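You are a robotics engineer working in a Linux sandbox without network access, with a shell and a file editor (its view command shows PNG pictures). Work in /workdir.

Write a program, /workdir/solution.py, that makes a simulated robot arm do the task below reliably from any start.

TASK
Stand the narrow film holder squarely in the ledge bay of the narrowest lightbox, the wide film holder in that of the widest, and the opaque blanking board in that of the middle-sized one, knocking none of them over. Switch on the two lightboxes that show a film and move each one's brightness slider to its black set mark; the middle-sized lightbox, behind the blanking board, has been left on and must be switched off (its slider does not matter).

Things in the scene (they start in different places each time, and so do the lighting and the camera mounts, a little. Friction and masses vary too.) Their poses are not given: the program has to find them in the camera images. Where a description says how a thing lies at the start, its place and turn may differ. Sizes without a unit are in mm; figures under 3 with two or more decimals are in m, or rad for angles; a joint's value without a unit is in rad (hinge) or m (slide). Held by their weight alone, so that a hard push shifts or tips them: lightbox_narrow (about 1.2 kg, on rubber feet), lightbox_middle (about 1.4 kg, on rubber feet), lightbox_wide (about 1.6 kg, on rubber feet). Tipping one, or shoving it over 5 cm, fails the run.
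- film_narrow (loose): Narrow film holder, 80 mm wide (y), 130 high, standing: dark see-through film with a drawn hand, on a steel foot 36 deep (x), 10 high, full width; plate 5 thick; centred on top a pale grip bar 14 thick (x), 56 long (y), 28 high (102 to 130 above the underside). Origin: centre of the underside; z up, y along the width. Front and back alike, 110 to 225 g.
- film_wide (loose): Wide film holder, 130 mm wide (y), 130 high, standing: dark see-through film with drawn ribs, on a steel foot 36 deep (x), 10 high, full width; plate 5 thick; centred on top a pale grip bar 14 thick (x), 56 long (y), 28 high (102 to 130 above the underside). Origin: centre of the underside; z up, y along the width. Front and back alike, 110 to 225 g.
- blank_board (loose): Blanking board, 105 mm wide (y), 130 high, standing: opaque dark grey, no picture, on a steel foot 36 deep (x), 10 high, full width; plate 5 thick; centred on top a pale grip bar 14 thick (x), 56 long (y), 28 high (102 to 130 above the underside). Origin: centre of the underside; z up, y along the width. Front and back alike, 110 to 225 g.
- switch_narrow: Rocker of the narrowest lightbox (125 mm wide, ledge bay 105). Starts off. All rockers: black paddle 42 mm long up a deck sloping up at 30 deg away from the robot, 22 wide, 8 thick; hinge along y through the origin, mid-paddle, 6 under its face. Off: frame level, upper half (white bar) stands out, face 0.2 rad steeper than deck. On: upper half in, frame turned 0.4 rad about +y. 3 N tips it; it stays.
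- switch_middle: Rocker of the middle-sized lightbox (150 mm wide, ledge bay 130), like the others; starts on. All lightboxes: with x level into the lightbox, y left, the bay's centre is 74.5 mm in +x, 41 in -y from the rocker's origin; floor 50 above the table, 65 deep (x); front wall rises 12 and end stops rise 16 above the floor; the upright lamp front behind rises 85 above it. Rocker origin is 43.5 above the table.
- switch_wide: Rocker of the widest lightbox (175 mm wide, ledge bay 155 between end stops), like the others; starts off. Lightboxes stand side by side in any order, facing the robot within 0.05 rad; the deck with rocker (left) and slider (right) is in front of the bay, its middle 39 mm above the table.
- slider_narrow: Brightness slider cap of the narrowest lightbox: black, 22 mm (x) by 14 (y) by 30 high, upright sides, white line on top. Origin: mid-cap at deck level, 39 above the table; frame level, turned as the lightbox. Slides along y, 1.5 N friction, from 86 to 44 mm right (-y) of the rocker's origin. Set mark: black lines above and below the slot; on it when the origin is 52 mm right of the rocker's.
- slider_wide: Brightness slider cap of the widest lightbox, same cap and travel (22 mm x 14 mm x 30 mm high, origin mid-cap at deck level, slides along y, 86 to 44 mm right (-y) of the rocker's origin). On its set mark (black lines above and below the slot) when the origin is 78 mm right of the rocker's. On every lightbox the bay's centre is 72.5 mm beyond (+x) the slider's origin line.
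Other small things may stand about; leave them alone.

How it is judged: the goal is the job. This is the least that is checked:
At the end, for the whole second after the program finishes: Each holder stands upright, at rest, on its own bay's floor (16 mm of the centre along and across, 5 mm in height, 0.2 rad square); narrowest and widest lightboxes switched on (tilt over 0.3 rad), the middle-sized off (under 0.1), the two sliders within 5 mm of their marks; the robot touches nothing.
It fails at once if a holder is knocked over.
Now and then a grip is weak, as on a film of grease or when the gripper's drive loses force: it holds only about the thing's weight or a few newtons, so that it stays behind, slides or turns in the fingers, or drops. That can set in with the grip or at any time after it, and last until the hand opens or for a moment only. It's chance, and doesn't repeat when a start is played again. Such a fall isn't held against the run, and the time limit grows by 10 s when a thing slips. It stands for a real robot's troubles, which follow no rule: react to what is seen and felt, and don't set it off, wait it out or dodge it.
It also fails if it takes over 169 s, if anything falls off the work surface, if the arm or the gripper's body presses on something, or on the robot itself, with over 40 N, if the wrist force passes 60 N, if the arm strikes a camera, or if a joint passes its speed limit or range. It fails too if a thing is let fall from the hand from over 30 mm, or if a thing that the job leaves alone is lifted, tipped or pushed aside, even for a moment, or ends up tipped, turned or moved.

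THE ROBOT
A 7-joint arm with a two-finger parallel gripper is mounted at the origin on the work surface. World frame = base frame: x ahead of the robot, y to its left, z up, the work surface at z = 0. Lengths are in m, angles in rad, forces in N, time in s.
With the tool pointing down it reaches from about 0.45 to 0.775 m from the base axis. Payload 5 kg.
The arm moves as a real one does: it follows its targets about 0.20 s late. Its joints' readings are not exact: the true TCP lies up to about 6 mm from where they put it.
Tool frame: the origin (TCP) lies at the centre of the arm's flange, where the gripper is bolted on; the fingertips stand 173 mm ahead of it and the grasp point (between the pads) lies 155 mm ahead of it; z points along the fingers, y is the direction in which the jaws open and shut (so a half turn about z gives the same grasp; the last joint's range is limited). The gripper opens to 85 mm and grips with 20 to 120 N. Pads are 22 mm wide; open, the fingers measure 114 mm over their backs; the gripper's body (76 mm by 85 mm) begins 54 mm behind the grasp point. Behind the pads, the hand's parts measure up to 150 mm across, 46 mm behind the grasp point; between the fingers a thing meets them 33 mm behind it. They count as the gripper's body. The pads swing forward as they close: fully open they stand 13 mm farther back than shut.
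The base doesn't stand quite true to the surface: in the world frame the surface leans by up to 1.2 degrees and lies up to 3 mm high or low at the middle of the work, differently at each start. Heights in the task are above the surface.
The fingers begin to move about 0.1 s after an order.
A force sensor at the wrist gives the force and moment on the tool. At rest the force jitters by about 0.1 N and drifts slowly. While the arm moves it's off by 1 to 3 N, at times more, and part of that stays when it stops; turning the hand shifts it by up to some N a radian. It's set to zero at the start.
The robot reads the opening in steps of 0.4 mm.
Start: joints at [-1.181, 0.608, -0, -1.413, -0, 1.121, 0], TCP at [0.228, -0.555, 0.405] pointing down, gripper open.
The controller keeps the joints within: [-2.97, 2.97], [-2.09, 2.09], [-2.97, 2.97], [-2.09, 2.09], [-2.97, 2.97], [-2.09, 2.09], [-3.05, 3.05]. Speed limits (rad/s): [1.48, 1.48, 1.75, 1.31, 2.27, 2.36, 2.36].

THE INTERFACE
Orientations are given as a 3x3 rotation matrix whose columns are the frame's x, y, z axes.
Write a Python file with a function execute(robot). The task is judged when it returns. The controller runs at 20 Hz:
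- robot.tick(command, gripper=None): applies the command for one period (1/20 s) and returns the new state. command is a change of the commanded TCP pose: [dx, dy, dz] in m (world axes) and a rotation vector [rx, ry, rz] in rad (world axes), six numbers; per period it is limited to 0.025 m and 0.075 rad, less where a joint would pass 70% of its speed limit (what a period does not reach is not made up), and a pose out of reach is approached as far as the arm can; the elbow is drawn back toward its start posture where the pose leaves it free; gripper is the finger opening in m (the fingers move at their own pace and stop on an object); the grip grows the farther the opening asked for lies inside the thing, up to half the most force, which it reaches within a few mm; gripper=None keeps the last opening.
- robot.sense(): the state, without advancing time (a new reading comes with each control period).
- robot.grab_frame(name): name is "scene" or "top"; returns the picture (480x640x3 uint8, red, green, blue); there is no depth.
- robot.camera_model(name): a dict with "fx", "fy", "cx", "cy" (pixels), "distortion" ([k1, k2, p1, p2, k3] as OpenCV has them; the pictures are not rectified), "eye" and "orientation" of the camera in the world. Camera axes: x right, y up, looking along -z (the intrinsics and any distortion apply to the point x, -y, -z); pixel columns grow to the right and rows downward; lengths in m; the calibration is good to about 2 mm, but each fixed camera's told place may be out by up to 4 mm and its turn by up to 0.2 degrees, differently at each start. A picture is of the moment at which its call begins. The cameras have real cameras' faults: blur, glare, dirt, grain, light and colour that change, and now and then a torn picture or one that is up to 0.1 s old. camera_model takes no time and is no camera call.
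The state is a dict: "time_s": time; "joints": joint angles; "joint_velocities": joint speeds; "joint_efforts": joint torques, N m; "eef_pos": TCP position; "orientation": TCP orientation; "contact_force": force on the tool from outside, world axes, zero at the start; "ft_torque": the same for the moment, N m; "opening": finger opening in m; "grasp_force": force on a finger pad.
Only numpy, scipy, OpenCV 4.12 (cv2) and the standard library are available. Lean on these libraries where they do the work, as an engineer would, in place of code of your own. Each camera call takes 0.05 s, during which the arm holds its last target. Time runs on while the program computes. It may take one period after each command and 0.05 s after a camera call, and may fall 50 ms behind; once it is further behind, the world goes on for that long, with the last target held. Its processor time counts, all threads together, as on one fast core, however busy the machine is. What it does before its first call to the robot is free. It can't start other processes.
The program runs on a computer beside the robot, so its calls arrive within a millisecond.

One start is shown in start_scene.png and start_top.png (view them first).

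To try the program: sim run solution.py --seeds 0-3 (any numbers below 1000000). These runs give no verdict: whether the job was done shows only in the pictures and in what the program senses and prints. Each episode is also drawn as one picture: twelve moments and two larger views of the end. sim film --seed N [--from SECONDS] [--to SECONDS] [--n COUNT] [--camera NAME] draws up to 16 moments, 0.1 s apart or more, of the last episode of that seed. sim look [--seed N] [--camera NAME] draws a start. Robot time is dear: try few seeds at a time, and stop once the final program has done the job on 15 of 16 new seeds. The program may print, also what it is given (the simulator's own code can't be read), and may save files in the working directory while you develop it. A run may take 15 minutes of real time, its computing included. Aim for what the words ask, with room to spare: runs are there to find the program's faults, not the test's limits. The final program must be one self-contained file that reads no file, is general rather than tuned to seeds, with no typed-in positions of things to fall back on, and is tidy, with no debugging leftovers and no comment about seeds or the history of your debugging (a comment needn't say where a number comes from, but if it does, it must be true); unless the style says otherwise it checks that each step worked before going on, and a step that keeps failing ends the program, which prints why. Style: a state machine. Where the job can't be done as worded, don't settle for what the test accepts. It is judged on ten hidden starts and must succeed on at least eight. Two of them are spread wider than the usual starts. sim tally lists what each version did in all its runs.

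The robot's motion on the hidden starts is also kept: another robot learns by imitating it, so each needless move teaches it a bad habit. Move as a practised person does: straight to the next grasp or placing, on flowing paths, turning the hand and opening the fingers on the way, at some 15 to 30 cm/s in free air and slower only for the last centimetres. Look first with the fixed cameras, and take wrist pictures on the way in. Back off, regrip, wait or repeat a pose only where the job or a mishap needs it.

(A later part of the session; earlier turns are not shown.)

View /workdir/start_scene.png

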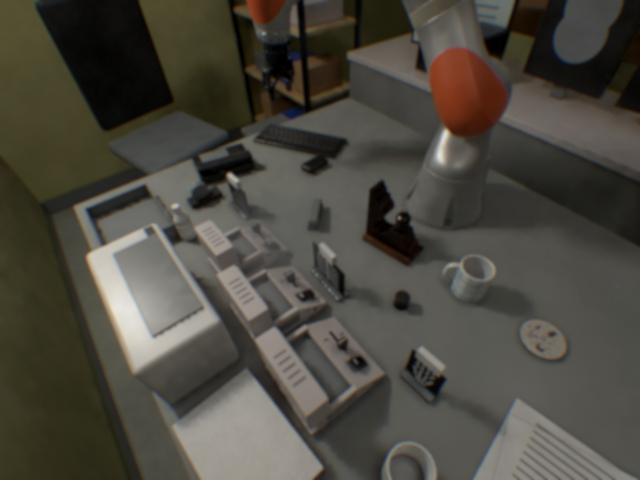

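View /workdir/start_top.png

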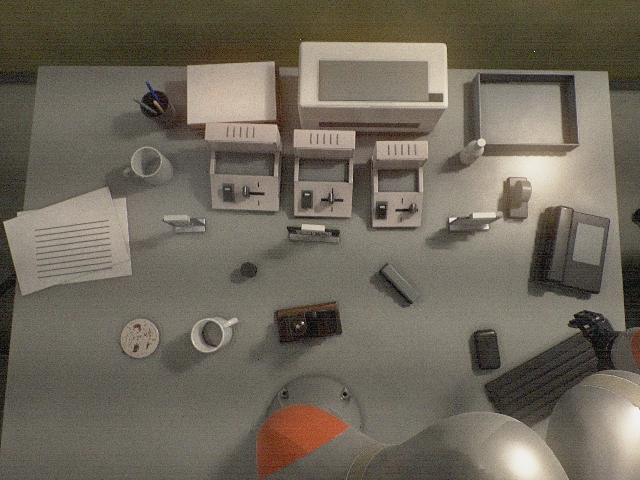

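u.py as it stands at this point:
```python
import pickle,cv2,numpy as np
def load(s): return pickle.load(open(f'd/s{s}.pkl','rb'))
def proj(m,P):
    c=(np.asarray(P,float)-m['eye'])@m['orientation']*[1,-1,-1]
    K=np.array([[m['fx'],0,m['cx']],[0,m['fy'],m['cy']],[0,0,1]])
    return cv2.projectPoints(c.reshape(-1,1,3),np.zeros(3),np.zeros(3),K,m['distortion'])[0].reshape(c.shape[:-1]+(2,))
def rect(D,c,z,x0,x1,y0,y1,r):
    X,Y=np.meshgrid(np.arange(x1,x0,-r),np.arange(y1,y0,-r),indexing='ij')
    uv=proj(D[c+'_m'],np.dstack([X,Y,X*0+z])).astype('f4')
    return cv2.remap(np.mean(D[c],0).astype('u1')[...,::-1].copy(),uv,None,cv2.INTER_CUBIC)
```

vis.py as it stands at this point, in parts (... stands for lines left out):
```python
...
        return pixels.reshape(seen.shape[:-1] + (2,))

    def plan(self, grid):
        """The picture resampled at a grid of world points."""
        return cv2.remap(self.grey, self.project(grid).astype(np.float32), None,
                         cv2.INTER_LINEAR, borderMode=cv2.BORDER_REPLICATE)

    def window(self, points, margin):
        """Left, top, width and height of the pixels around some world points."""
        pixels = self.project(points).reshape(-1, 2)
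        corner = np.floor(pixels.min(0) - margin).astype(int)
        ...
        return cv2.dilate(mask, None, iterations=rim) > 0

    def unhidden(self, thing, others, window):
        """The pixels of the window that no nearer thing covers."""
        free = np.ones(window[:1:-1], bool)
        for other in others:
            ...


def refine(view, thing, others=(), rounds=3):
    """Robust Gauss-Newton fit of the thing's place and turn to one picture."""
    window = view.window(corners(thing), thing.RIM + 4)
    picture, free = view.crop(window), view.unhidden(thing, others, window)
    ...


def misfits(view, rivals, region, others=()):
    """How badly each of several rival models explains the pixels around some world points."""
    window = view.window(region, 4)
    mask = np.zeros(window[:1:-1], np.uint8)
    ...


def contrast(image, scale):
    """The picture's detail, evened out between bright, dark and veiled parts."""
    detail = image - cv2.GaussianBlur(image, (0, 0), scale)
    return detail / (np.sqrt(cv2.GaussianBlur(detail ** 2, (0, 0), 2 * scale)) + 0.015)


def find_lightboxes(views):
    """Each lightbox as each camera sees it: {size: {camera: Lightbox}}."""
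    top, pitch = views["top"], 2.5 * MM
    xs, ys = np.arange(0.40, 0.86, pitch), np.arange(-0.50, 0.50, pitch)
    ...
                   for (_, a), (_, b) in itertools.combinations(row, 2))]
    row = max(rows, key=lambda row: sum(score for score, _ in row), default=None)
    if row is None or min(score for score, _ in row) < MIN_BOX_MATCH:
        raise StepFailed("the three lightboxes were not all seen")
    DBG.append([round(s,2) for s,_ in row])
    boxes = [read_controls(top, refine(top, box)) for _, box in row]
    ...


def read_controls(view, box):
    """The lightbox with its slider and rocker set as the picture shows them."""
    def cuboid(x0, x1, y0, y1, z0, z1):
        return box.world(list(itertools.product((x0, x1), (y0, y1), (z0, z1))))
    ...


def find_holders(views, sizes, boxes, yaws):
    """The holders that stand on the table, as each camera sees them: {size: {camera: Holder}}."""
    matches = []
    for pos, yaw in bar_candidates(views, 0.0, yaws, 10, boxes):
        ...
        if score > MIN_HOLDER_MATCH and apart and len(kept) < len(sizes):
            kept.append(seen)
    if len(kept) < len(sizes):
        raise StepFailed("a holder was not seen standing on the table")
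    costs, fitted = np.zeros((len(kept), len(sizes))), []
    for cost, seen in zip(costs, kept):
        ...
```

```bash
cd /workdir; cat > vis.py <<'E'
"""Stand three film holders in their lightboxes, then set the lightboxes' switches and sliders.

The things are found by fitting drawn models of them to the pictures of both fixed cameras.
A state machine (class Job) then does one task after another and checks each by touch or sight.
"""
import itertools
from collections import Counter
from dataclasses import dataclass, replace
from functools import lru_cache

import cv2
import numpy as np
from scipy.ndimage import maximum_filter
from scipy.optimize import least_squares, linear_sum_assignment
from scipy.spatial.transform import Rotation

cv2.setNumThreads(1)
MM = 1e-3
UP = np.array([0.0, 0.0, 1.0])


class StepFailed(Exception):
    """A step did not have the effect it should have had."""


# ----------------------------------------------------------------------------------------------
# The things, in mm. A lightbox's frame stands on the table under the centre of its bay.
# Each holder goes by the size of the lightbox it belongs in: the blanking board is "middle".
# ----------------------------------------------------------------------------------------------
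SIZES = ("narrow", "middle", "wide")
BOX_WIDTH = {"narrow": 125, "middle": 150, "wide": 175}
HOLDER_WIDTH = {"narrow": 80, "middle": 105, "wide": 130}
SET_MARK = {"narrow": 52, "middle": 65, "wide": 78}
LIT = {"narrow": True, "middle": False, "wide": True}
ROCKER = np.array([-74.5, 41.0, 43.5])
SLIDER_X, SLIDER_TRAVEL, CAP_WIDTH, CAP_TOP = -72.5, (44, 86), 14, 69
DECK_Z, DECK_SLOPE = 39.0, np.radians(30)
BAY_FLOOR, LAMP_TOP, HOLDER_TOP = 50, 135, 130

# Surfaces that get a grey level of their own when a model is fitted, and their usual levels.
(TABLE, TOP, DECK, FRONT, SIDE, FLOOR, VENT, BLACK, BEZEL, WHITE, CAP,
 BAR_TOP, BAR_SIDE, PLATE, PICTURE, FOOT, FOOT_SIDE) = range(17)
USUAL_GREY = np.float32([.45, .85, .85, .7, .65, .42, .4, .2, .33, .8, .3,
                         .85, .7, .17, .3, .45, .25])
GLINTING_GREY = np.where(np.arange(17) == FOOT, np.float32(.9), USUAL_GREY)


def about_z(angle):
    return cv2.Rodrigues(np.array([0.0, 0.0, angle]))[0]


def about_y(angle):
    return cv2.Rodrigues(np.array([0.0, angle, 0.0]))[0]


def level(x0, x1, y0, y1, z, surface):
    return [(x0, y0, z), (x1, y0, z), (x1, y1, z), (x0, y1, z)], surface


def block(x0, x1, y0, y1, z0, z1, top, front, side):
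    """A cuboid's right, back, left, front and top faces, counter-clockwise from outside."""
    ring = [(x0, y0), (x1, y0), (x1, y1), (x0, y1)]
    walls = [([(*a, z0), (*b, z0), (*b, z1), (*a, z1)], surface)
             for a, b, surface in zip(ring, ring[1:] + ring[:1], (side, front, side, front))]
    return walls + [level(x0, x1, y0, y1, z1, top)]


def on_deck(x0, x1, y0, y1, surface, lift=0.0):
    quad, _ = level(x0, x1, y0, y1, 0, surface)
    return [(x, y, DECK_Z + lift + (x - SLIDER_X) * np.tan(DECK_SLOPE))
            for x, y, _ in quad], surface


def on_paddle(points, on):
    """Points given along, across and above a rocker's paddle, in the lightbox's frame."""
    return np.array(points) @ about_y(-DECK_SLOPE + (0.2 if on else -0.2)).T + ROCKER


def packed(faces):
    quads, surfaces = zip(*faces)
    return np.array(quads, float), surfaces


@lru_cache(maxsize=None)
def holder_faces(size):
    """A holder's faces in drawing order, and the surface each belongs to."""
    w = HOLDER_WIDTH[size] / 2
    faces = block(-18, 18, -w, w, 0, 10, FOOT, FOOT_SIDE, FOOT_SIDE)
    faces += block(-2.5, 2.5, -w, w, 10, 106, PLATE, PLATE, PLATE)
    if LIT[size]:
        faces += block(-2.5, 2.5, 14 - w, w - 14, 24, 90, PICTURE, PICTURE, PICTURE)[1::2]
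    return packed(faces + block(-7, 7, -28, 28, 102, HOLDER_TOP, BAR_TOP, BAR_SIDE, BAR_SIDE))


@lru_cache(maxsize=None)
def lightbox_faces(size, slider, on):
    """A lightbox's faces in drawing order, and the surface each belongs to."""
    w, x, y = BOX_WIDTH[size] / 2, SLIDER_X, ROCKER[1]
    mark = y - SET_MARK[size]
    lamp = block(32.5, 77.5, -w, w, BAY_FLOOR, LAMP_TOP, TOP, FRONT, SIDE)
    faces = [level(-32.5, 32.5, -w, w, BAY_FLOOR, FLOOR), lamp[3]]
    faces += block(-32.5, 32.5, -w, 10 - w, BAY_FLOOR, 66, TOP, SIDE, SIDE)
    faces += block(-36, -32.5, -w, w, BAY_FLOOR, 62, DECK, SIDE, SIDE)[1::3]
    faces += [on_deck(-112.5, -32.5, -w, w, DECK)]
    faces += block(-32.5, 32.5, w - 10, w, BAY_FLOOR, 66, TOP, SIDE, SIDE)
    faces += lamp[:3] + lamp[4:]
    faces += [level(41.5, 68.5, vent - 2, vent + 2, LAMP_TOP, VENT) for vent in range(-32, 33, 16)]
    faces += [on_deck(x - 3, x + 3, y - 92, y - 38, BLACK),
              on_deck(x + 16, x + 28, mark - 1.2, mark + 1.2, BLACK),
              on_deck(x - 28, x - 16, mark - 1.2, mark + 1.2, BLACK),
              on_deck(x - 22, x + 22, y - 14.5, y + 14.5, BEZEL, 1.5)]
    paddle = block(-21, 21, -11, 11, -2, 6, BLACK, BLACK, BLACK) + [level(10, 15, -6, 6, 6, WHITE)]
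    faces += [(on_paddle(quad, on), surface) for quad, surface in paddle]
    if slider is not None:
        y -= slider
        faces += block(x - 11, x + 11, y - 7, y + 7, DECK_Z, CAP_TOP, CAP, CAP, CAP)
        faces += [level(x - 10, x + 10, y - 1.2, y + 1.2, CAP_TOP, WHITE)]
    return packed(faces)


@dataclass(eq=False)
class Thing:
    size: str
    pos: np.ndarray
    yaw: float = 0.0

    def world(self, local_mm):
        return self.pos + MM * np.asarray(local_mm, float) @ about_z(self.yaw).T

    def local(self, point):
        return (point - self.pos) @ about_z(self.yaw) / MM

    def corners(self):
        return self.world(self.faces()[0])

    def shifted(self, dx=0.0, dy=0.0, dyaw=0.0):
        return replace(self, pos=self.pos + (dx, dy, 0), yaw=self.yaw + dyaw)


@dataclass(eq=False)
class Lightbox(Thing):
    slider: float = None
    on: bool = False
    LANDMARK, RIM, FIRST_SURFACE, LOOKS = (-20, 0, 65), 0, TOP, (USUAL_GREY,)

    def faces(self):
        return lightbox_faces(self.size, self.slider, self.on)

    def layers(self):
        return [self]

    def seated_holder(self):
        return Holder(self.size, self.world((0, 0, BAY_FLOOR)), self.yaw, self)


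@dataclass(eq=False)
class Holder(Thing):
    box: Lightbox = None
    LANDMARK, RIM, FIRST_SURFACE, LOOKS = (0, 0, 100), 3, BAR_TOP, (USUAL_GREY, GLINTING_GREY)

    def faces(self):
        return holder_faces(self.size)

    def layers(self):
        return [self.box, self] if self.box else [self]


# ----------------------------------------------------------------------------------------------
# Seeing
# ----------------------------------------------------------------------------------------------
CAMERA_BLUR = {"top": 0.55, "scene": 1.25}      # pixels
FINE = 4                                        # models are drawn this much finer than pixels
PLAN_PITCH = 2.5                                # mm per cell of a search map
MIN_BOX_MATCH, MIN_HOLDER_MATCH = 0.45, 0.5
WORK_MIDDLE = np.array([0.55, 0.0])
DBG = []


@dataclass(eq=False)
class View:
    """A camera and a grey picture from it."""
    model: dict
    blur: float
    eye: np.ndarray
    axes: np.ndarray
    grey: np.ndarray = None

    @classmethod
    def of(cls, name, model):
        return cls(model, CAMERA_BLUR[name], np.array(model["eye"]), np.array(model["orientation"]))

    def showing(self, frames):
        greys = np.sort([cv2.cvtColor(frame, cv2.COLOR_RGB2GRAY) for frame in frames], axis=0)
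        return replace(self, grey=np.float32(greys[len(greys) // 2]) / 255)

    def adjusted(self, error):
        return replace(self, eye=self.eye + error[:3], axes=cv2.Rodrigues(error[3:])[0] @ self.axes)

    def project(self, points):
        """Pixels of world points (cv2.projectPoints is too slow for whole maps)."""
        m = self.model
        k1, k2, p1, p2, k3 = m["distortion"]
        seen = (points - self.eye) @ self.axes
        x, y = -seen[..., 0] / seen[..., 2], seen[..., 1] / seen[..., 2]
        r2 = x * x + y * y
        gain = 1 + r2 * (k1 + r2 * (k2 + r2 * k3)) + 2 * (p1 * y + p2 * x)
        return np.stack([m["fx"] * (x * gain + p2 * r2) + m["cx"],
                         m["fy"] * (y * gain + p1 * r2) + m["cy"]], axis=-1)

    def plan(self, grid):
        """The picture resampled at a grid of world points."""
        return cv2.remap(self.grey, np.float32(self.project(grid)), None, cv2.INTER_LINEAR,
                         borderMode=cv2.BORDER_REPLICATE)

    def window(self, points, margin):
        """Left, top, width and height of the pixels around some world points."""
        pixels = self.project(points).reshape(-1, 2)
        corner = np.floor(pixels.min(0) - margin).astype(int)
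        return (*corner, *(np.ceil(pixels.max(0) + margin).astype(int) - corner))

    def crop(self, window):
        left, top, width, height = map(int, window)
        return cv2.getRectSubPix(self.grey, (width, height),
                                 (left + (width - 1) / 2, top + (height - 1) / 2))

    def draw(self, thing, window):
        """A fine map of which surface of the thing each point of the window shows."""
        left, top, width, height = window
        labels = np.zeros((height * FINE, width * FINE), np.uint8)
        for layer in thing.layers():
            quads = (self.project(layer.corners()) - (left - 0.5, top - 0.5)) * FINE - 0.5
            a, b = quads[:, 2] - quads[:, 0], quads[:, 3] - quads[:, 1]
            facing = a[:, 0] * b[:, 1] < a[:, 1] * b[:, 0]
            for quad, surface, shown in zip(np.int32(quads * 16), layer.faces()[1], facing):
                if shown:
                    cv2.fillConvexPoly(labels, quad, surface, shift=4)
        return labels

    def soften(self, fine):
        """A fine drawing as this camera would show it."""
        coarse = cv2.resize(np.float32(fine), None, fx=1 / FINE, fy=1 / FINE,
                            interpolation=cv2.INTER_AREA)
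        return cv2.GaussianBlur(coarse, (0, 0), self.blur)

    def paint(self, labels, greys):
        return self.soften(cv2.LUT(labels, np.resize(greys, 256)))

    def unhidden(self, thing, others, window):
        """The pixels of the window that no nearer thing covers."""
        free = np.ones(window[:1:-1], bool)
        for other in others:
            nearer = np.linalg.norm(other.pos - self.eye) < np.linalg.norm(thing.pos - self.eye)
            if nearer and np.linalg.norm(other.pos - thing.pos) < 0.3:
                free &= ~outline(other, self.draw(other, window), 1)
        return free


def outline(thing, labels, rim):
    """The pixels that a drawn thing covers, with a rim around them."""
    mask = np.uint8(labels[FINE // 2::FINE, FINE // 2::FINE] >= thing.FIRST_SURFACE)
    return cv2.dilate(mask, None, iterations=rim) > 0


def correlate(view, thing, reach):
    """Slide the thing's usual look over the picture: the best correlation, and the thing there."""
    left, top, width, height = window = view.window(thing.corners(), thing.RIM + 1)
    labels = view.draw(thing, window)
    mask = outline(thing, labels, thing.RIM)
    picture = view.crop((left - reach, top - reach, width + 2 * reach, height + 2 * reach))
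    patches = np.lib.stride_tricks.sliding_window_view(picture, mask.shape)[:, :, mask]
    looks = np.array([view.paint(labels, greys)[mask] for greys in thing.LOOKS])
    scores = (unit(patches) @ unit(looks).T).max(axis=-1)
    _, score, _, peak = cv2.minMaxLoc(scores)
    pixels = view.project(thing.world(thing.LANDMARK) + MM * np.eye(3, k=-1))
    step = np.linalg.solve((pixels[1:] - pixels[0]).T, np.subtract(peak, reach))
    return score, thing.shifted(*step * MM)


def unit(samples):
    samples = samples - samples.mean(axis=-1, keepdims=True)
    return samples / (np.linalg.norm(samples, axis=-1, keepdims=True) + 1e-6)


def shade(view, labels, picture, mask):
    """Fit a grey level to each drawn surface, and a ramp of light: levels, misfit and basis."""
    surfaces = np.flatnonzero(cv2.calcHist([labels], [0], None, [256], [0, 256]))
    rows, columns = np.nonzero(mask)
    basis = np.column_stack([view.soften(labels == int(s))[mask] for s in surfaces]
                            + [(rows - rows.mean()) / 50, (columns - columns.mean()) / 50])
    values = picture[mask] - picture[mask].mean()
    fit = np.linalg.solve(basis.T @ basis + 0.05 * np.eye(basis.shape[1]), basis.T @ values)
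    greys = np.zeros_like(USUAL_GREY)
    greys[surfaces] = fit[:-2]
    return greys, values - basis @ fit, basis


def refine(view, thing, others=(), rounds=2):
    """Robust Gauss-Newton fit of the thing's place and turn to one picture."""
    window = view.window(thing.corners(), thing.RIM + 3)
    picture, free = view.crop(window), view.unhidden(thing, others, window)
    steps = np.diag([1.2 * MM, 1.2 * MM, 0.025])
    for _ in range(rounds):
        labels = view.draw(thing, window)
        mask = outline(thing, labels, thing.RIM) & free
        if mask.sum() < 60:
            break
        greys, misfit, basis = shade(view, labels, picture, mask)
        slopes = [(view.paint(view.draw(thing.shifted(*step), window), greys)
                   - view.paint(view.draw(thing.shifted(*-step), window), greys))[mask] / 2
                  for step in steps]
        weight = 1 / np.hypot(1, misfit / (2 * misfit.std() + 1e-6))
        system = np.column_stack(slopes + [basis]) * weight[:, None]
        move = np.linalg.solve(system.T @ system + 1e-4 * np.eye(system.shape[1]),
                               system.T @ (misfit * weight))
        thing = thing.shifted(*np.clip(move[:3], -3, 3) @ steps)
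    return thing


def misfits(view, rivals, region, others=()):
    """How badly each of several rival models explains the pixels around some world points."""
    window = view.window(region, 4)
    hull = cv2.convexHull(np.int32(np.round(view.project(region).reshape(-1, 2) - window[:2])))
    mask = cv2.fillConvexPoly(np.zeros(window[:1:-1], np.uint8), hull, 1)
    mask = cv2.dilate(mask, None, iterations=rivals[0].RIM) > 0
    mask &= view.unhidden(rivals[0], others, window)
    if mask.sum() < 30:
        return np.ones(len(rivals))
    picture = view.crop(window)
    return np.array([shade(view, view.draw(rival, window), picture, mask)[1].var() + 1e-6
                     for rival in rivals])


def plan_grid(x0, x1, y0, y1, z):
    """A level grid of points, in mm."""
    x, y = np.mgrid[x0:x1:PLAN_PITCH, y0:y1:PLAN_PITCH]
    return np.dstack([x, y, np.full_like(x, z)])


def contrast(image):
    """The picture's detail, evened out between bright, dark and veiled parts."""
    detail = image - cv2.GaussianBlur(image, (0, 0), 5)
    return detail / (np.sqrt(cv2.GaussianBlur(detail ** 2, (0, 0), 10)) + 0.015)


def peaks(scores, spacing, count):
    found = np.argwhere(scores == maximum_filter(scores, spacing))
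    return [tuple(peak) for peak in found[np.argsort(-scores[tuple(found.T)])[:count]]]


def find_lightboxes(views):
    """Each lightbox as each camera sees it: {size: {camera: Lightbox}}."""
    top, scene = views["top"], views["scene"]
    grid = plan_grid(400, 860, -520, 520, BAY_FLOOR) * MM
    patch = plan_grid(-120, 41, -70, 71, BAY_FLOOR)
    plan = contrast(top.plan(grid))
    options = []
    for size in SIZES:
        sample = Lightbox(size, grid.mean(axis=(0, 1)) * (1, 1, 0))
        window = top.window(sample.corners(), 20)
        drawn = top.paint(top.draw(sample, window), USUAL_GREY)
        pixels = np.float32(top.project(sample.world(patch)) - window[:2])
        template = contrast(cv2.remap(drawn, pixels, None, cv2.INTER_LINEAR))
        scores = cv2.matchTemplate(plan, template, cv2.TM_CCOEFF_NORMED)
        options.append([correlate(top, Lightbox(size, grid[peak] - patch[0, 0] * MM), 3)
                        for peak in peaks(scores, 31, 4)])
    rows = [row for row in itertools.product(*options)
            if all(abs(a.pos[1] - b.pos[1]) > 0.11
                   for (_, a), (_, b) in itertools.combinations(row, 2))]
    row = max(rows, key=lambda row: sum(score for score, _ in row), default=None)
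    if row is None or min(score for score, _ in row) < MIN_BOX_MATCH:
        raise StepFailed("the three lightboxes were not all seen")
    DBG.append([round(s, 2) for s, _ in row])
    boxes = [refine(top, read_controls(top, refine(top, box)), rounds=1) for _, box in row]
    return {box.size: {"top": box, "scene": refine(scene, correlate(scene, box, 6)[1], boxes)}
            for box in boxes}


def read_controls(view, box):
    """The lightbox with its slider and rocker set as the picture shows them."""
    x, y = ROCKER[:2]
    track = box.world(list(itertools.product((x - 11, x + 15), (y - 96, y - 34), (DECK_Z, CAP_TOP))))
    tries = np.arange(SLIDER_TRAVEL[0], SLIDER_TRAVEL[1] + 1, 3.0)
    for _ in range(2):
        slider = tries[misfits(view, [replace(box, slider=s) for s in tries], track).argmin()]
        tries = slider + np.linspace(-2, 2, 9)
    paddle = box.world(list(itertools.product((x - 12, x + 18), (y - 10, y + 10), (50, 55))))
    off, on = misfits(view, [replace(box, on=state) for state in (False, True)], paddle)
    DBG.append(round(float(np.log(off / on)), 2))
    return replace(box, slider=float(slider), on=bool(on < off))


def table_height(table, points):
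    """The height of the table (its height at the middle and its two slopes) under some points."""
    return table[0] + (points[..., :2] - WORK_MIDDLE) @ table[1:]


def reconcile(views, sightings):
    """Bundle adjustment of the cameras' errors, the table's plane and the things' places.

    Returns the corrected views, the table and one thing for each sighting.
    """
    spread = np.array([2 * MM, 0.009, 0.009] + ([2.3 * MM] * 3 + [0.002] * 3) * len(views))
    things = [seen["top"] for seen in sightings]
    marks = np.array([thing.world(thing.LANDMARK) - thing.pos for thing in things])
    noise = np.array([[0.25 if isinstance(thing, Lightbox) else 0.6] for thing in things])
    pixels = {name: view.project(np.array([s[name].world(s[name].LANDMARK) for s in sightings]))
              for name, view in views.items()}

    def unpack(unknowns):
        errors = unknowns[:len(spread)] * spread
        places = np.array([t.pos[:2] for t in things]) + unknowns[len(spread):].reshape(-1, 2) * MM
        cameras = {name: view.adjusted(error)
                   for (name, view), error in zip(views.items(), errors[3:].reshape(-1, 6))}
        return cameras, errors[:3], np.column_stack([places, table_height(errors[:3], places)])

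    def residuals(unknowns):
        cameras, _, places = unpack(unknowns)
        misses = [(cameras[name].project(places + marks) - pixels[name]) / noise for name in views]
        return np.concatenate([unknowns[:len(spread)], np.ravel(misses)])

    fit = least_squares(residuals, np.zeros(len(spread) + 2 * len(things)), loss="soft_l1",
                        f_scale=1.5, ftol=1e-3, max_nfev=20)
    cameras, table, places = unpack(fit.x)
    DBG.append((round(float(abs(fit.fun[15:]).max()), 1), (table * 1e3).round(1).tolist()))
    return cameras, table, [replace(thing, pos=place) for thing, place in zip(things, places)]


def bar_candidates(views, table, boxes, max_yaw):
    """Holders wherever both cameras show something like a pale grip bar over a dark plate."""
    ground = plan_grid(300, 740, -580, 580, 0) * MM
    ground[..., 2] = table_height(table, ground)
    top, scene = (contrast(views[name].plan(ground + UP * height * MM))
                  for name, height in (("top", 128), ("scene", 120)))
    plate = contrast(views["scene"].plan(ground + UP * 60 * MM))
    u, v = np.mgrid[-16:17, -16:17] * PLAN_PITCH
    yaws, scores = np.arange(-max_yaw, max_yaw + 0.01, 0.15), []
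    for yaw in yaws:
        across = abs(u * np.cos(yaw) + v * np.sin(yaw))
        along = abs(v * np.cos(yaw) - u * np.sin(yaw))
        bar, around = (np.clip((a - across) / PLAN_PITCH, 0, 1) * np.clip((b - along) / PLAN_PITCH, 0, 1)
                       for a, b in ((8, 29), (17, 39)))
        around -= bar
        kernel = np.float32(bar / bar.sum() - around / around.sum())
        from_side = (cv2.filter2D(scene, -1, kernel)
                     - 0.5 * cv2.filter2D(plate, -1, np.float32(bar / bar.sum())))
        scores.append(cv2.filter2D(top, -1, kernel) + cv2.dilate(from_side, None))
    best, turns = np.max(scores, axis=0), np.argmax(scores, axis=0)
    for box in boxes:
        x, y, _ = np.moveaxis(box.local(ground), -1, 0)
        best[(x > -120) & (abs(y) < BOX_WIDTH[box.size] / 2 + 10)] = -np.inf
    return [Holder("middle", ground[peak], yaws[turns[peak]]) for peak in peaks(best, 7, 20)]


def match_holder(views, holder, reach=2):
    """How well both pictures show the holder about there, and its best place in each."""
    fits = {name: correlate(view, holder, reach) for name, view in views.items()}
    return (np.mean([score for score, _ in fits.values()]),
            {name: fit for name, (_, fit) in fits.items()})


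def find_holders(views, table, boxes, sizes, max_yaw):
    """The holders that stand on the table, as each camera sees them: {size: {camera: Holder}}."""
    likely = sorted(bar_candidates(views, table, boxes, max_yaw),
                    key=lambda holder: -match_holder(views, holder)[0])[:7]
    matches = [match_holder(views, replace(holder, size=size)) for holder in likely for size in SIZES]
    kept = []
    for score, seen in sorted(matches, key=lambda match: -match[0]):
        if all(np.linalg.norm(seen["top"].pos - other["top"].pos) > 0.055 for other in kept):
            DBG.append(round(float(score), 2))
            if score > MIN_HOLDER_MATCH and len(kept) < len(sizes):
                kept.append(seen)
            else:
                break
    if len(kept) < len(sizes):
        raise StepFailed("a holder was not seen standing on the table")
    costs = np.zeros((len(kept), len(sizes)))
    fits = [{size: {} for size in sizes} for _ in kept]
    for seen, cost, fit in zip(kept, costs, fits):
        for name, view in views.items():
            others = list(boxes) + [other[name] for other in kept if other is not seen]
            others = others if name == "scene" else []
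            start = refine(view, seen[name], others)
            rivals = [refine(view, replace(start, size=size), others, 1) for size in sizes]
            cost += np.log(misfits(view, rivals, replace(start, size="wide").corners(), others))
            for rival in rivals:
                fit[rival.size][name] = rival
    DBG.append(np.round(costs - costs.min(1, keepdims=True), 2).tolist())
    return {sizes[j]: fits[i][sizes[j]] for i, j in zip(*linear_sum_assignment(costs))}


def survey(views):
    """Find everything: the corrected views, the table, the lightboxes and the holders."""
    box_sightings = list(find_lightboxes(views).values())
    rough_views, table, boxes = reconcile(views, box_sightings)
    holder_sightings = list(find_holders(rough_views, table, boxes, SIZES, 0.9).values())
    holder_sightings = [{name: as_seen_by(views[name], rough_views[name], holder)
                         for name, holder in seen.items()} for seen in holder_sightings]
    views, table, things = reconcile(views, box_sightings + holder_sightings)
    return views, table, {t.size: t for t in things[:3]}, {t.size: t for t in things[3:]}


def as_seen_by(view, source, thing):
    """The thing moved so that one view shows it at the pixel at which another does."""
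    mark = thing.world(thing.LANDMARK)
    ray = view.axes @ source.axes.T @ (mark - source.eye)
    return replace(thing, pos=thing.pos + view.eye + ray - mark)
E
cat > tv.py <<'E'
import sys,time
from vis import *
from u import load
def overlay(view,things,win,k=3):
    l,t,w,h=win
    im=cv2.cvtColor(np.uint8(np.clip(cv2.resize(view.crop(win),None,fx=4,fy=4,interpolation=cv2.INTER_CUBIC),0,1)*255),cv2.COLOR_GRAY2BGR)
    for th in things:
        lab=view.draw(th,win)
        e=(lab!=np.roll(lab,1,0))|(lab!=np.roll(lab,1,1))
        im[e]={'narrow':(0,0,255),'middle':(0,200,0),'wide':(255,100,0)}[th.size]
    return im
if __name__=='__main__':
  ims=[]
  for s in map(int,sys.argv[1:]):
    D=load(s); t0=time.process_time(); DBG.clear()
    V={c:View.of(c,D[c+'_m']).showing(D[c][:3]) for c in('top','scene')}
    V,T,B,H=survey(V)
    print(s,'t',round(time.process_time()-t0,2),DBG)
    print('    ',[(o.size,o.pos.round(3).tolist(),round(float(o.yaw),2)) for o in H.values()])
    ims.append(overlay(V['top'],list(H.values()),(100,165,440,110)))
  for k in range(0,len(ims),7): cv2.imwrite(f'pics/z{k//7+1}.png',cv2.resize(np.vstack(ims[k:k+7]),None,fx=.65,fy=.65,interpolation=cv2.INTER_AREA))
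E
export OMP_NUM_THREADS=1 OPENBLAS_NUM_THREADS=1; python3 tv.py $(seq 0 13);python3 -m cProfile -s cumtime tv.py 20 2>/dev/null | head -0; python3 -m cProfile -s tottime tv.py 1 2 3| head -32; python3 tv.py $(seq 0 13) >/dev/null
```

View /workdir/pics/z1.png

View /workdir/pics/z2.png

```text
0 t 2.27 [[0.7, 0.84, 0.73], -1.48, 1.83, -1.3, (0.8, [1.1, 1.4, 14.0]), 0.83, 0.77, 0.75, 0.45, [[0.46, 0.38, 0.0], [0.38, 0.0, 0.47], [0.0, 1.15, 1.25]], (1.0, [1.3, 0.2, 15.6])]
     [('wide', [0.45, -0.029, 0.001], -0.38), ('middle', [0.529, -0.436, -0.006], -0.0), ('narrow', [0.438, 0.413, 0.008], 0.24)]
1 t 2.1 [[0.78, 0.89, 0.9], -1.79, 1.07, -1.94, (1.7, [-0.7, 0.5, -7.9]), 0.87, 0.76, 0.76, 0.5, [[0.0, 0.02, 0.59], [0.0, 0.89, 0.88], [1.81, 1.33, 0.0]], (2.2, [-0.7, -3.6, -5.4])]
     [('middle', [0.422, -0.064, 0.0], 0.15), ('narrow', [0.482, -0.474, 0.002], -0.62), ('wide', [0.564, 0.406, -0.003], 0.33)]
2 t 2.47 [[0.64, 0.65, 0.73], -1.1, 1.33, -1.32, (0.5, [-0.3, -0.3, 13.9]), 0.79, 0.79, 0.78, [[1.46, 1.04, 0.0], [0.0, 0.31, 0.42], [0.93, 0.0, 0.64]], (1.0, [-0.3, -0.9, 14.8])]
     [('wide', [0.389, 0.161, 0.002], 0.06), ('narrow', [0.565, -0.431, -0.007], 0.4), ('middle', [0.439, 0.306, 0.004], -0.2)]
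3 t 1.84 [[0.78, 0.71, 0.75], -1.11, 1.71, -1.2, (0.3, [-0.3, -1.7, 6.5]), 0.84, 0.84, 0.78, 0.52, [[0.13, 0.0, 0.2], [2.28, 1.67, 0.0], [0.0, 1.2, 1.26]], (1.5, [-0.5, 6.3, 6.3])]
     [('middle', [0.475, -0.487, -0.004], 0.32), ('wide', [0.428, 0.053, -0.001], -0.2), ('narrow', [0.526, 0.414, 0.002], -0.13)]
4 t 1.73 [[0.72, 0.75, 0.72], -1.52, 1.64, -0.82, (0.7, [0.1, 0.8, -3.6]), 0.86, 0.81, 0.75, 0.5, [[2.04, 1.48, 0.0], [0.0, 0.98, 1.05], [0.15, 0.0, 0.4]], (1.4, [0.2, -2.9, -0.1])]
     [('wide', [0.419, 0.047, 0.001], 0.41), ('narrow', [0.521, 0.433, 0.0], 0.16), ('middle', [0.536, -0.399, 0.0], 0.19)]
5 t 1.61 [[0.81, 0.75, 0.81], -1.98, 0.56, -1.16, (0.8, [-0.1, -0.4, 15.8]), 0.88, 0.81, 0.81, 0.44, [[1.95, 1.1, 0.0], [1.04, 0.0, 0.95], [0.0, 0.7, 0.78]], (1.0, [-0.2, 3.5, 14.3])]
     [('wide', [0.418, 0.054, 0.0], -0.13), ('middle', [0.49, 0.314, 0.004], 0.08), ('narrow', [0.529, -0.347, -0.005], -0.23)]
6 t 1.72 [[0.87, 0.82, 0.72], -1.12, 1.21, -0.86, (0.2, [-0.5, -0.9, -0.2]), 0.87, 0.83, 0.68, 0.44, [[0.0, 0.22, 0.25], [1.35, 0.92, 0.0], [0.13, 0.0, 0.18]], (0.6, [-0.4, -2.5, 1.4])]
     [('narrow', [0.432, -0.054, -0.0], -0.53), ('wide', [0.498, 0.299, 0.0], -0.17), ('middle', [0.479, -0.465, -0.001], -0.02)]
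7 t 1.68 [[0.74, 0.76, 0.76], -1.53, 1.98, -1.57, (0.6, [0.3, 1.9, 10.9]), 0.84, 0.82, 0.8, 0.43, [[0.0, 0.74, 0.93], [0.2, 0.0, 0.54], [1.75, 1.4, 0.0]], (0.7, [0.1, 9.0, 11.0])]
     [('narrow', [0.442, -0.092, -0.002], 0.24), ('middle', [0.514, -0.359, -0.004], -0.11), ('wide', [0.548, 0.401, 0.005], -0.07)]
8 t 1.57 [[0.83, 0.83, 0.85], -1.81, 1.35, -1.48, (0.2, [-0.5, -0.7, 0.3]), 0.89, 0.7, 0.65, 0.47, [[0.0, 1.04, 1.2], [0.39, 0.0, 0.35], [0.68, 0.43, 0.0]], (2.8, [-0.7, -0.6, -3.5])]
     [('narrow', [0.457, 0.4, -0.002], -0.02), ('middle', [0.419, 0.078, -0.001], -0.29), ('wide', [0.464, -0.485, 0.001], 0.36)]
9 t 1.75 [[0.8, 0.74, 0.76], -1.44, 1.14, -0.91, (0.9, [0.2, -0.3, 1.3]), 0.82, 0.81, 0.76, 0.45, [[0.2, 0.0, 0.33], [0.0, 1.69, 1.9], [1.75, 1.18, 0.0]], (1.0, [0.1, -4.1, 1.0])]
     [('middle', [0.533, -0.382, -0.0], 0.31), ('narrow', [0.422, 0.115, 0.001], 0.52), ('wide', [0.461, 0.316, 0.001], 0.02)]
10 t 1.52 [[0.81, 0.81, 0.86], -1.53, 2.05, -1.47, (0.4, [-0.4, -0.5, 3.9]), 0.88, 0.8, 0.75, 0.48, [[0.0, 1.35, 1.63], [1.23, 0.0, 1.04], [1.0, 0.78, 0.0]], (0.6, [-0.4, -0.9, 5.1])]
     [('narrow', [0.478, 0.062, -0.0], 0.02), ('middle', [0.531, 0.407, 0.002], -0.06), ('wide', [0.56, -0.4, -0.002], -0.28)]
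11 t 1.5 [[0.75, 0.84, 0.87], -1.34, 1.12, -1.87, (0.1, [-0.4, -0.7, -2.3]), 0.73, 0.73, 0.72, 0.42, [[2.23, 1.74, 0.0], [0.45, 0.0, 0.04], [0.0, 0.7, 0.86]], (0.7, [-0.7, 6.0, -2.5])]
     [('wide', [0.487, 0.398, -0.002], 0.28), ('middle', [0.449, 0.085, -0.002], 0.19), ('narrow', [0.485, -0.351, -0.0], 0.36)]
1 t 2.87 [[0.78, 0.89, 0.9], -1.79, 1.07, -1.94, (1.7, [-0.7, 0.5, -7.9]), 0.87, 0.76, 0.76, 0.5, [[0.0, 0.02, 0.59], [0.0, 0.89, 0.88], [1.81, 1.33, 0.0]], (2.2, [-0.7, -3.6, -5.4])]
     [('middle', [0.422, -0.064, 0.0], 0.15), ('narrow', [0.482, -0.474, 0.002], -0.62), ('wide', [0.564, 0.406, -0.003], 0.33)]
2 t 1.69 [[0.64, 0.65, 0.73], -1.1, 1.33, -1.32, (0.5, [-0.3, -0.3, 13.9]), 0.79, 0.79, 0.78, [[1.46, 1.04, 0.0], [0.0, 0.31, 0.42], [0.93, 0.0, 0.64]], (1.0, [-0.3, -0.9, 14.8])]
     [('wide', [0.389, 0.161, 0.002], 0.06), ('narrow', [0.565, -0.431, -0.007], 0.4), ('middle', [0.439, 0.306, 0.004], -0.2)]
3 t 1.61 [[0.78, 0.71, 0.75], -1.11, 1.71, -1.2, (0.3, [-0.3, -1.7, 6.5]), 0.84, 0.84, 0.78, 0.52, [[0.13, 0.0, 0.2], [2.28, 1.67, 0.0], [0.0, 1.2, 1.26]], (1.5, [-0.5, 6.3, 6.3])]
     [('middle', [0.475, -0.487, -0.004], 0.32), ('wide', [0.428, 0.053, -0.001], -0.2), ('narrow', [0.526, 0.414, 0.002], -0.13)]
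         972621 function calls (955697 primitive calls) in 8.316 seconds

   Ordered by: internal time

   ncalls  tottime  percall  cumtime  percall filename:lineno(function)
      117    2.697    0.023    2.697    0.023 {filter2D}
        3    0.816    0.272    0.816    0.272 {built-in method _pickle.load}
     5019    0.475    0.000    0.583    0.000 vis.py:199(project)
     1779    0.344    0.000    0.374    0.000 _linalg.py:2623(norm)
      291    0.284    0.001    1.181    0.004 vis.py:264(correlate)
      505    0.234    0.000    0.234    0.000 {built-in method marshal.loads}
     5733    0.230    0.000    0.230    0.000 {Rodrigues}
      582    0.224    0.000    0.627    0.001 vis.py:279(unit)
     3885    0.145    0.000    0.145    0.000 {resize}
     1002    0.129    0.000    0.129    0.000 {method 'read' of '_io.BufferedReader' objects}
     3923    0.118    0.000    0.118    0.000 {GaussianBlur}
    91/88    0.109    0.001    0.114    0.001 {built-in method _imp.create_dynamic}
    91/74    0.108    0.001    0.273    0.004 {built-in method _imp.exec_dynamic}
     5790    0.093    0.000    0.093    0.000 {method 'reduce' of 'numpy.ufunc' objects}
     5019    0.091    0.000    0.097    0.000 shape_base.py:380(stack)
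      421    0.086    0.000    0.393    0.001 vis.py:284(shade)
    26944    0.082    0.000    0.082    0.000 {fillConvexPoly}
    25533    0.080    0.000    0.080    0.000 {built-in method numpy.asanyarray}
     1588    0.074    0.000    0.447    0.000 vis.py:226(draw)
     1344    0.072    0.000    0.072    0.000 {LUT}
      421    0.063    0.000    0.063    0.000 {calcHist}
Traceback (most recent call last):
  File "/workdir/tv.py", line 17, in <module>
    V,T,B,H=survey(V)
            ~~~~~~^^^
  File "/workdir/vis.py", line 495, in survey
    holder_sightings = list(find_holders(rough_views, table, boxes, SIZES, 0.9).values())
                            ~~~~~~~~~~~~^^^^^^^^^^^^^^^^^^^^^^^^^^^^^^^^^^^^^^^
  File "/workdir/vis.py", line 475, in find_holders
    raise StepFailed("a holder was not seen standing on the table")
vis.StepFailed: a holder was not seen standing on the table
Traceback (most recent call last):
  File "/workdir/tv.py", line 17, in <module>
    V,T,B,H=survey(V)
            ~~~~~~^^^
  File "/workdir/vis.py", line 495, in survey
    holder_sightings = list(find_holders(rough_views, table, boxes, SIZES, 0.9).values())
                            ~~~~~~~~~~~~^^^^^^^^^^^^^^^^^^^^^^^^^^^^^^^^^^^^^^^
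  File "/workdir/vis.py", line 475, in find_holders
    raise StepFailed("a holder was not seen standing on the table")
vis.StepFailed: a holder was not seen standing on the table
```

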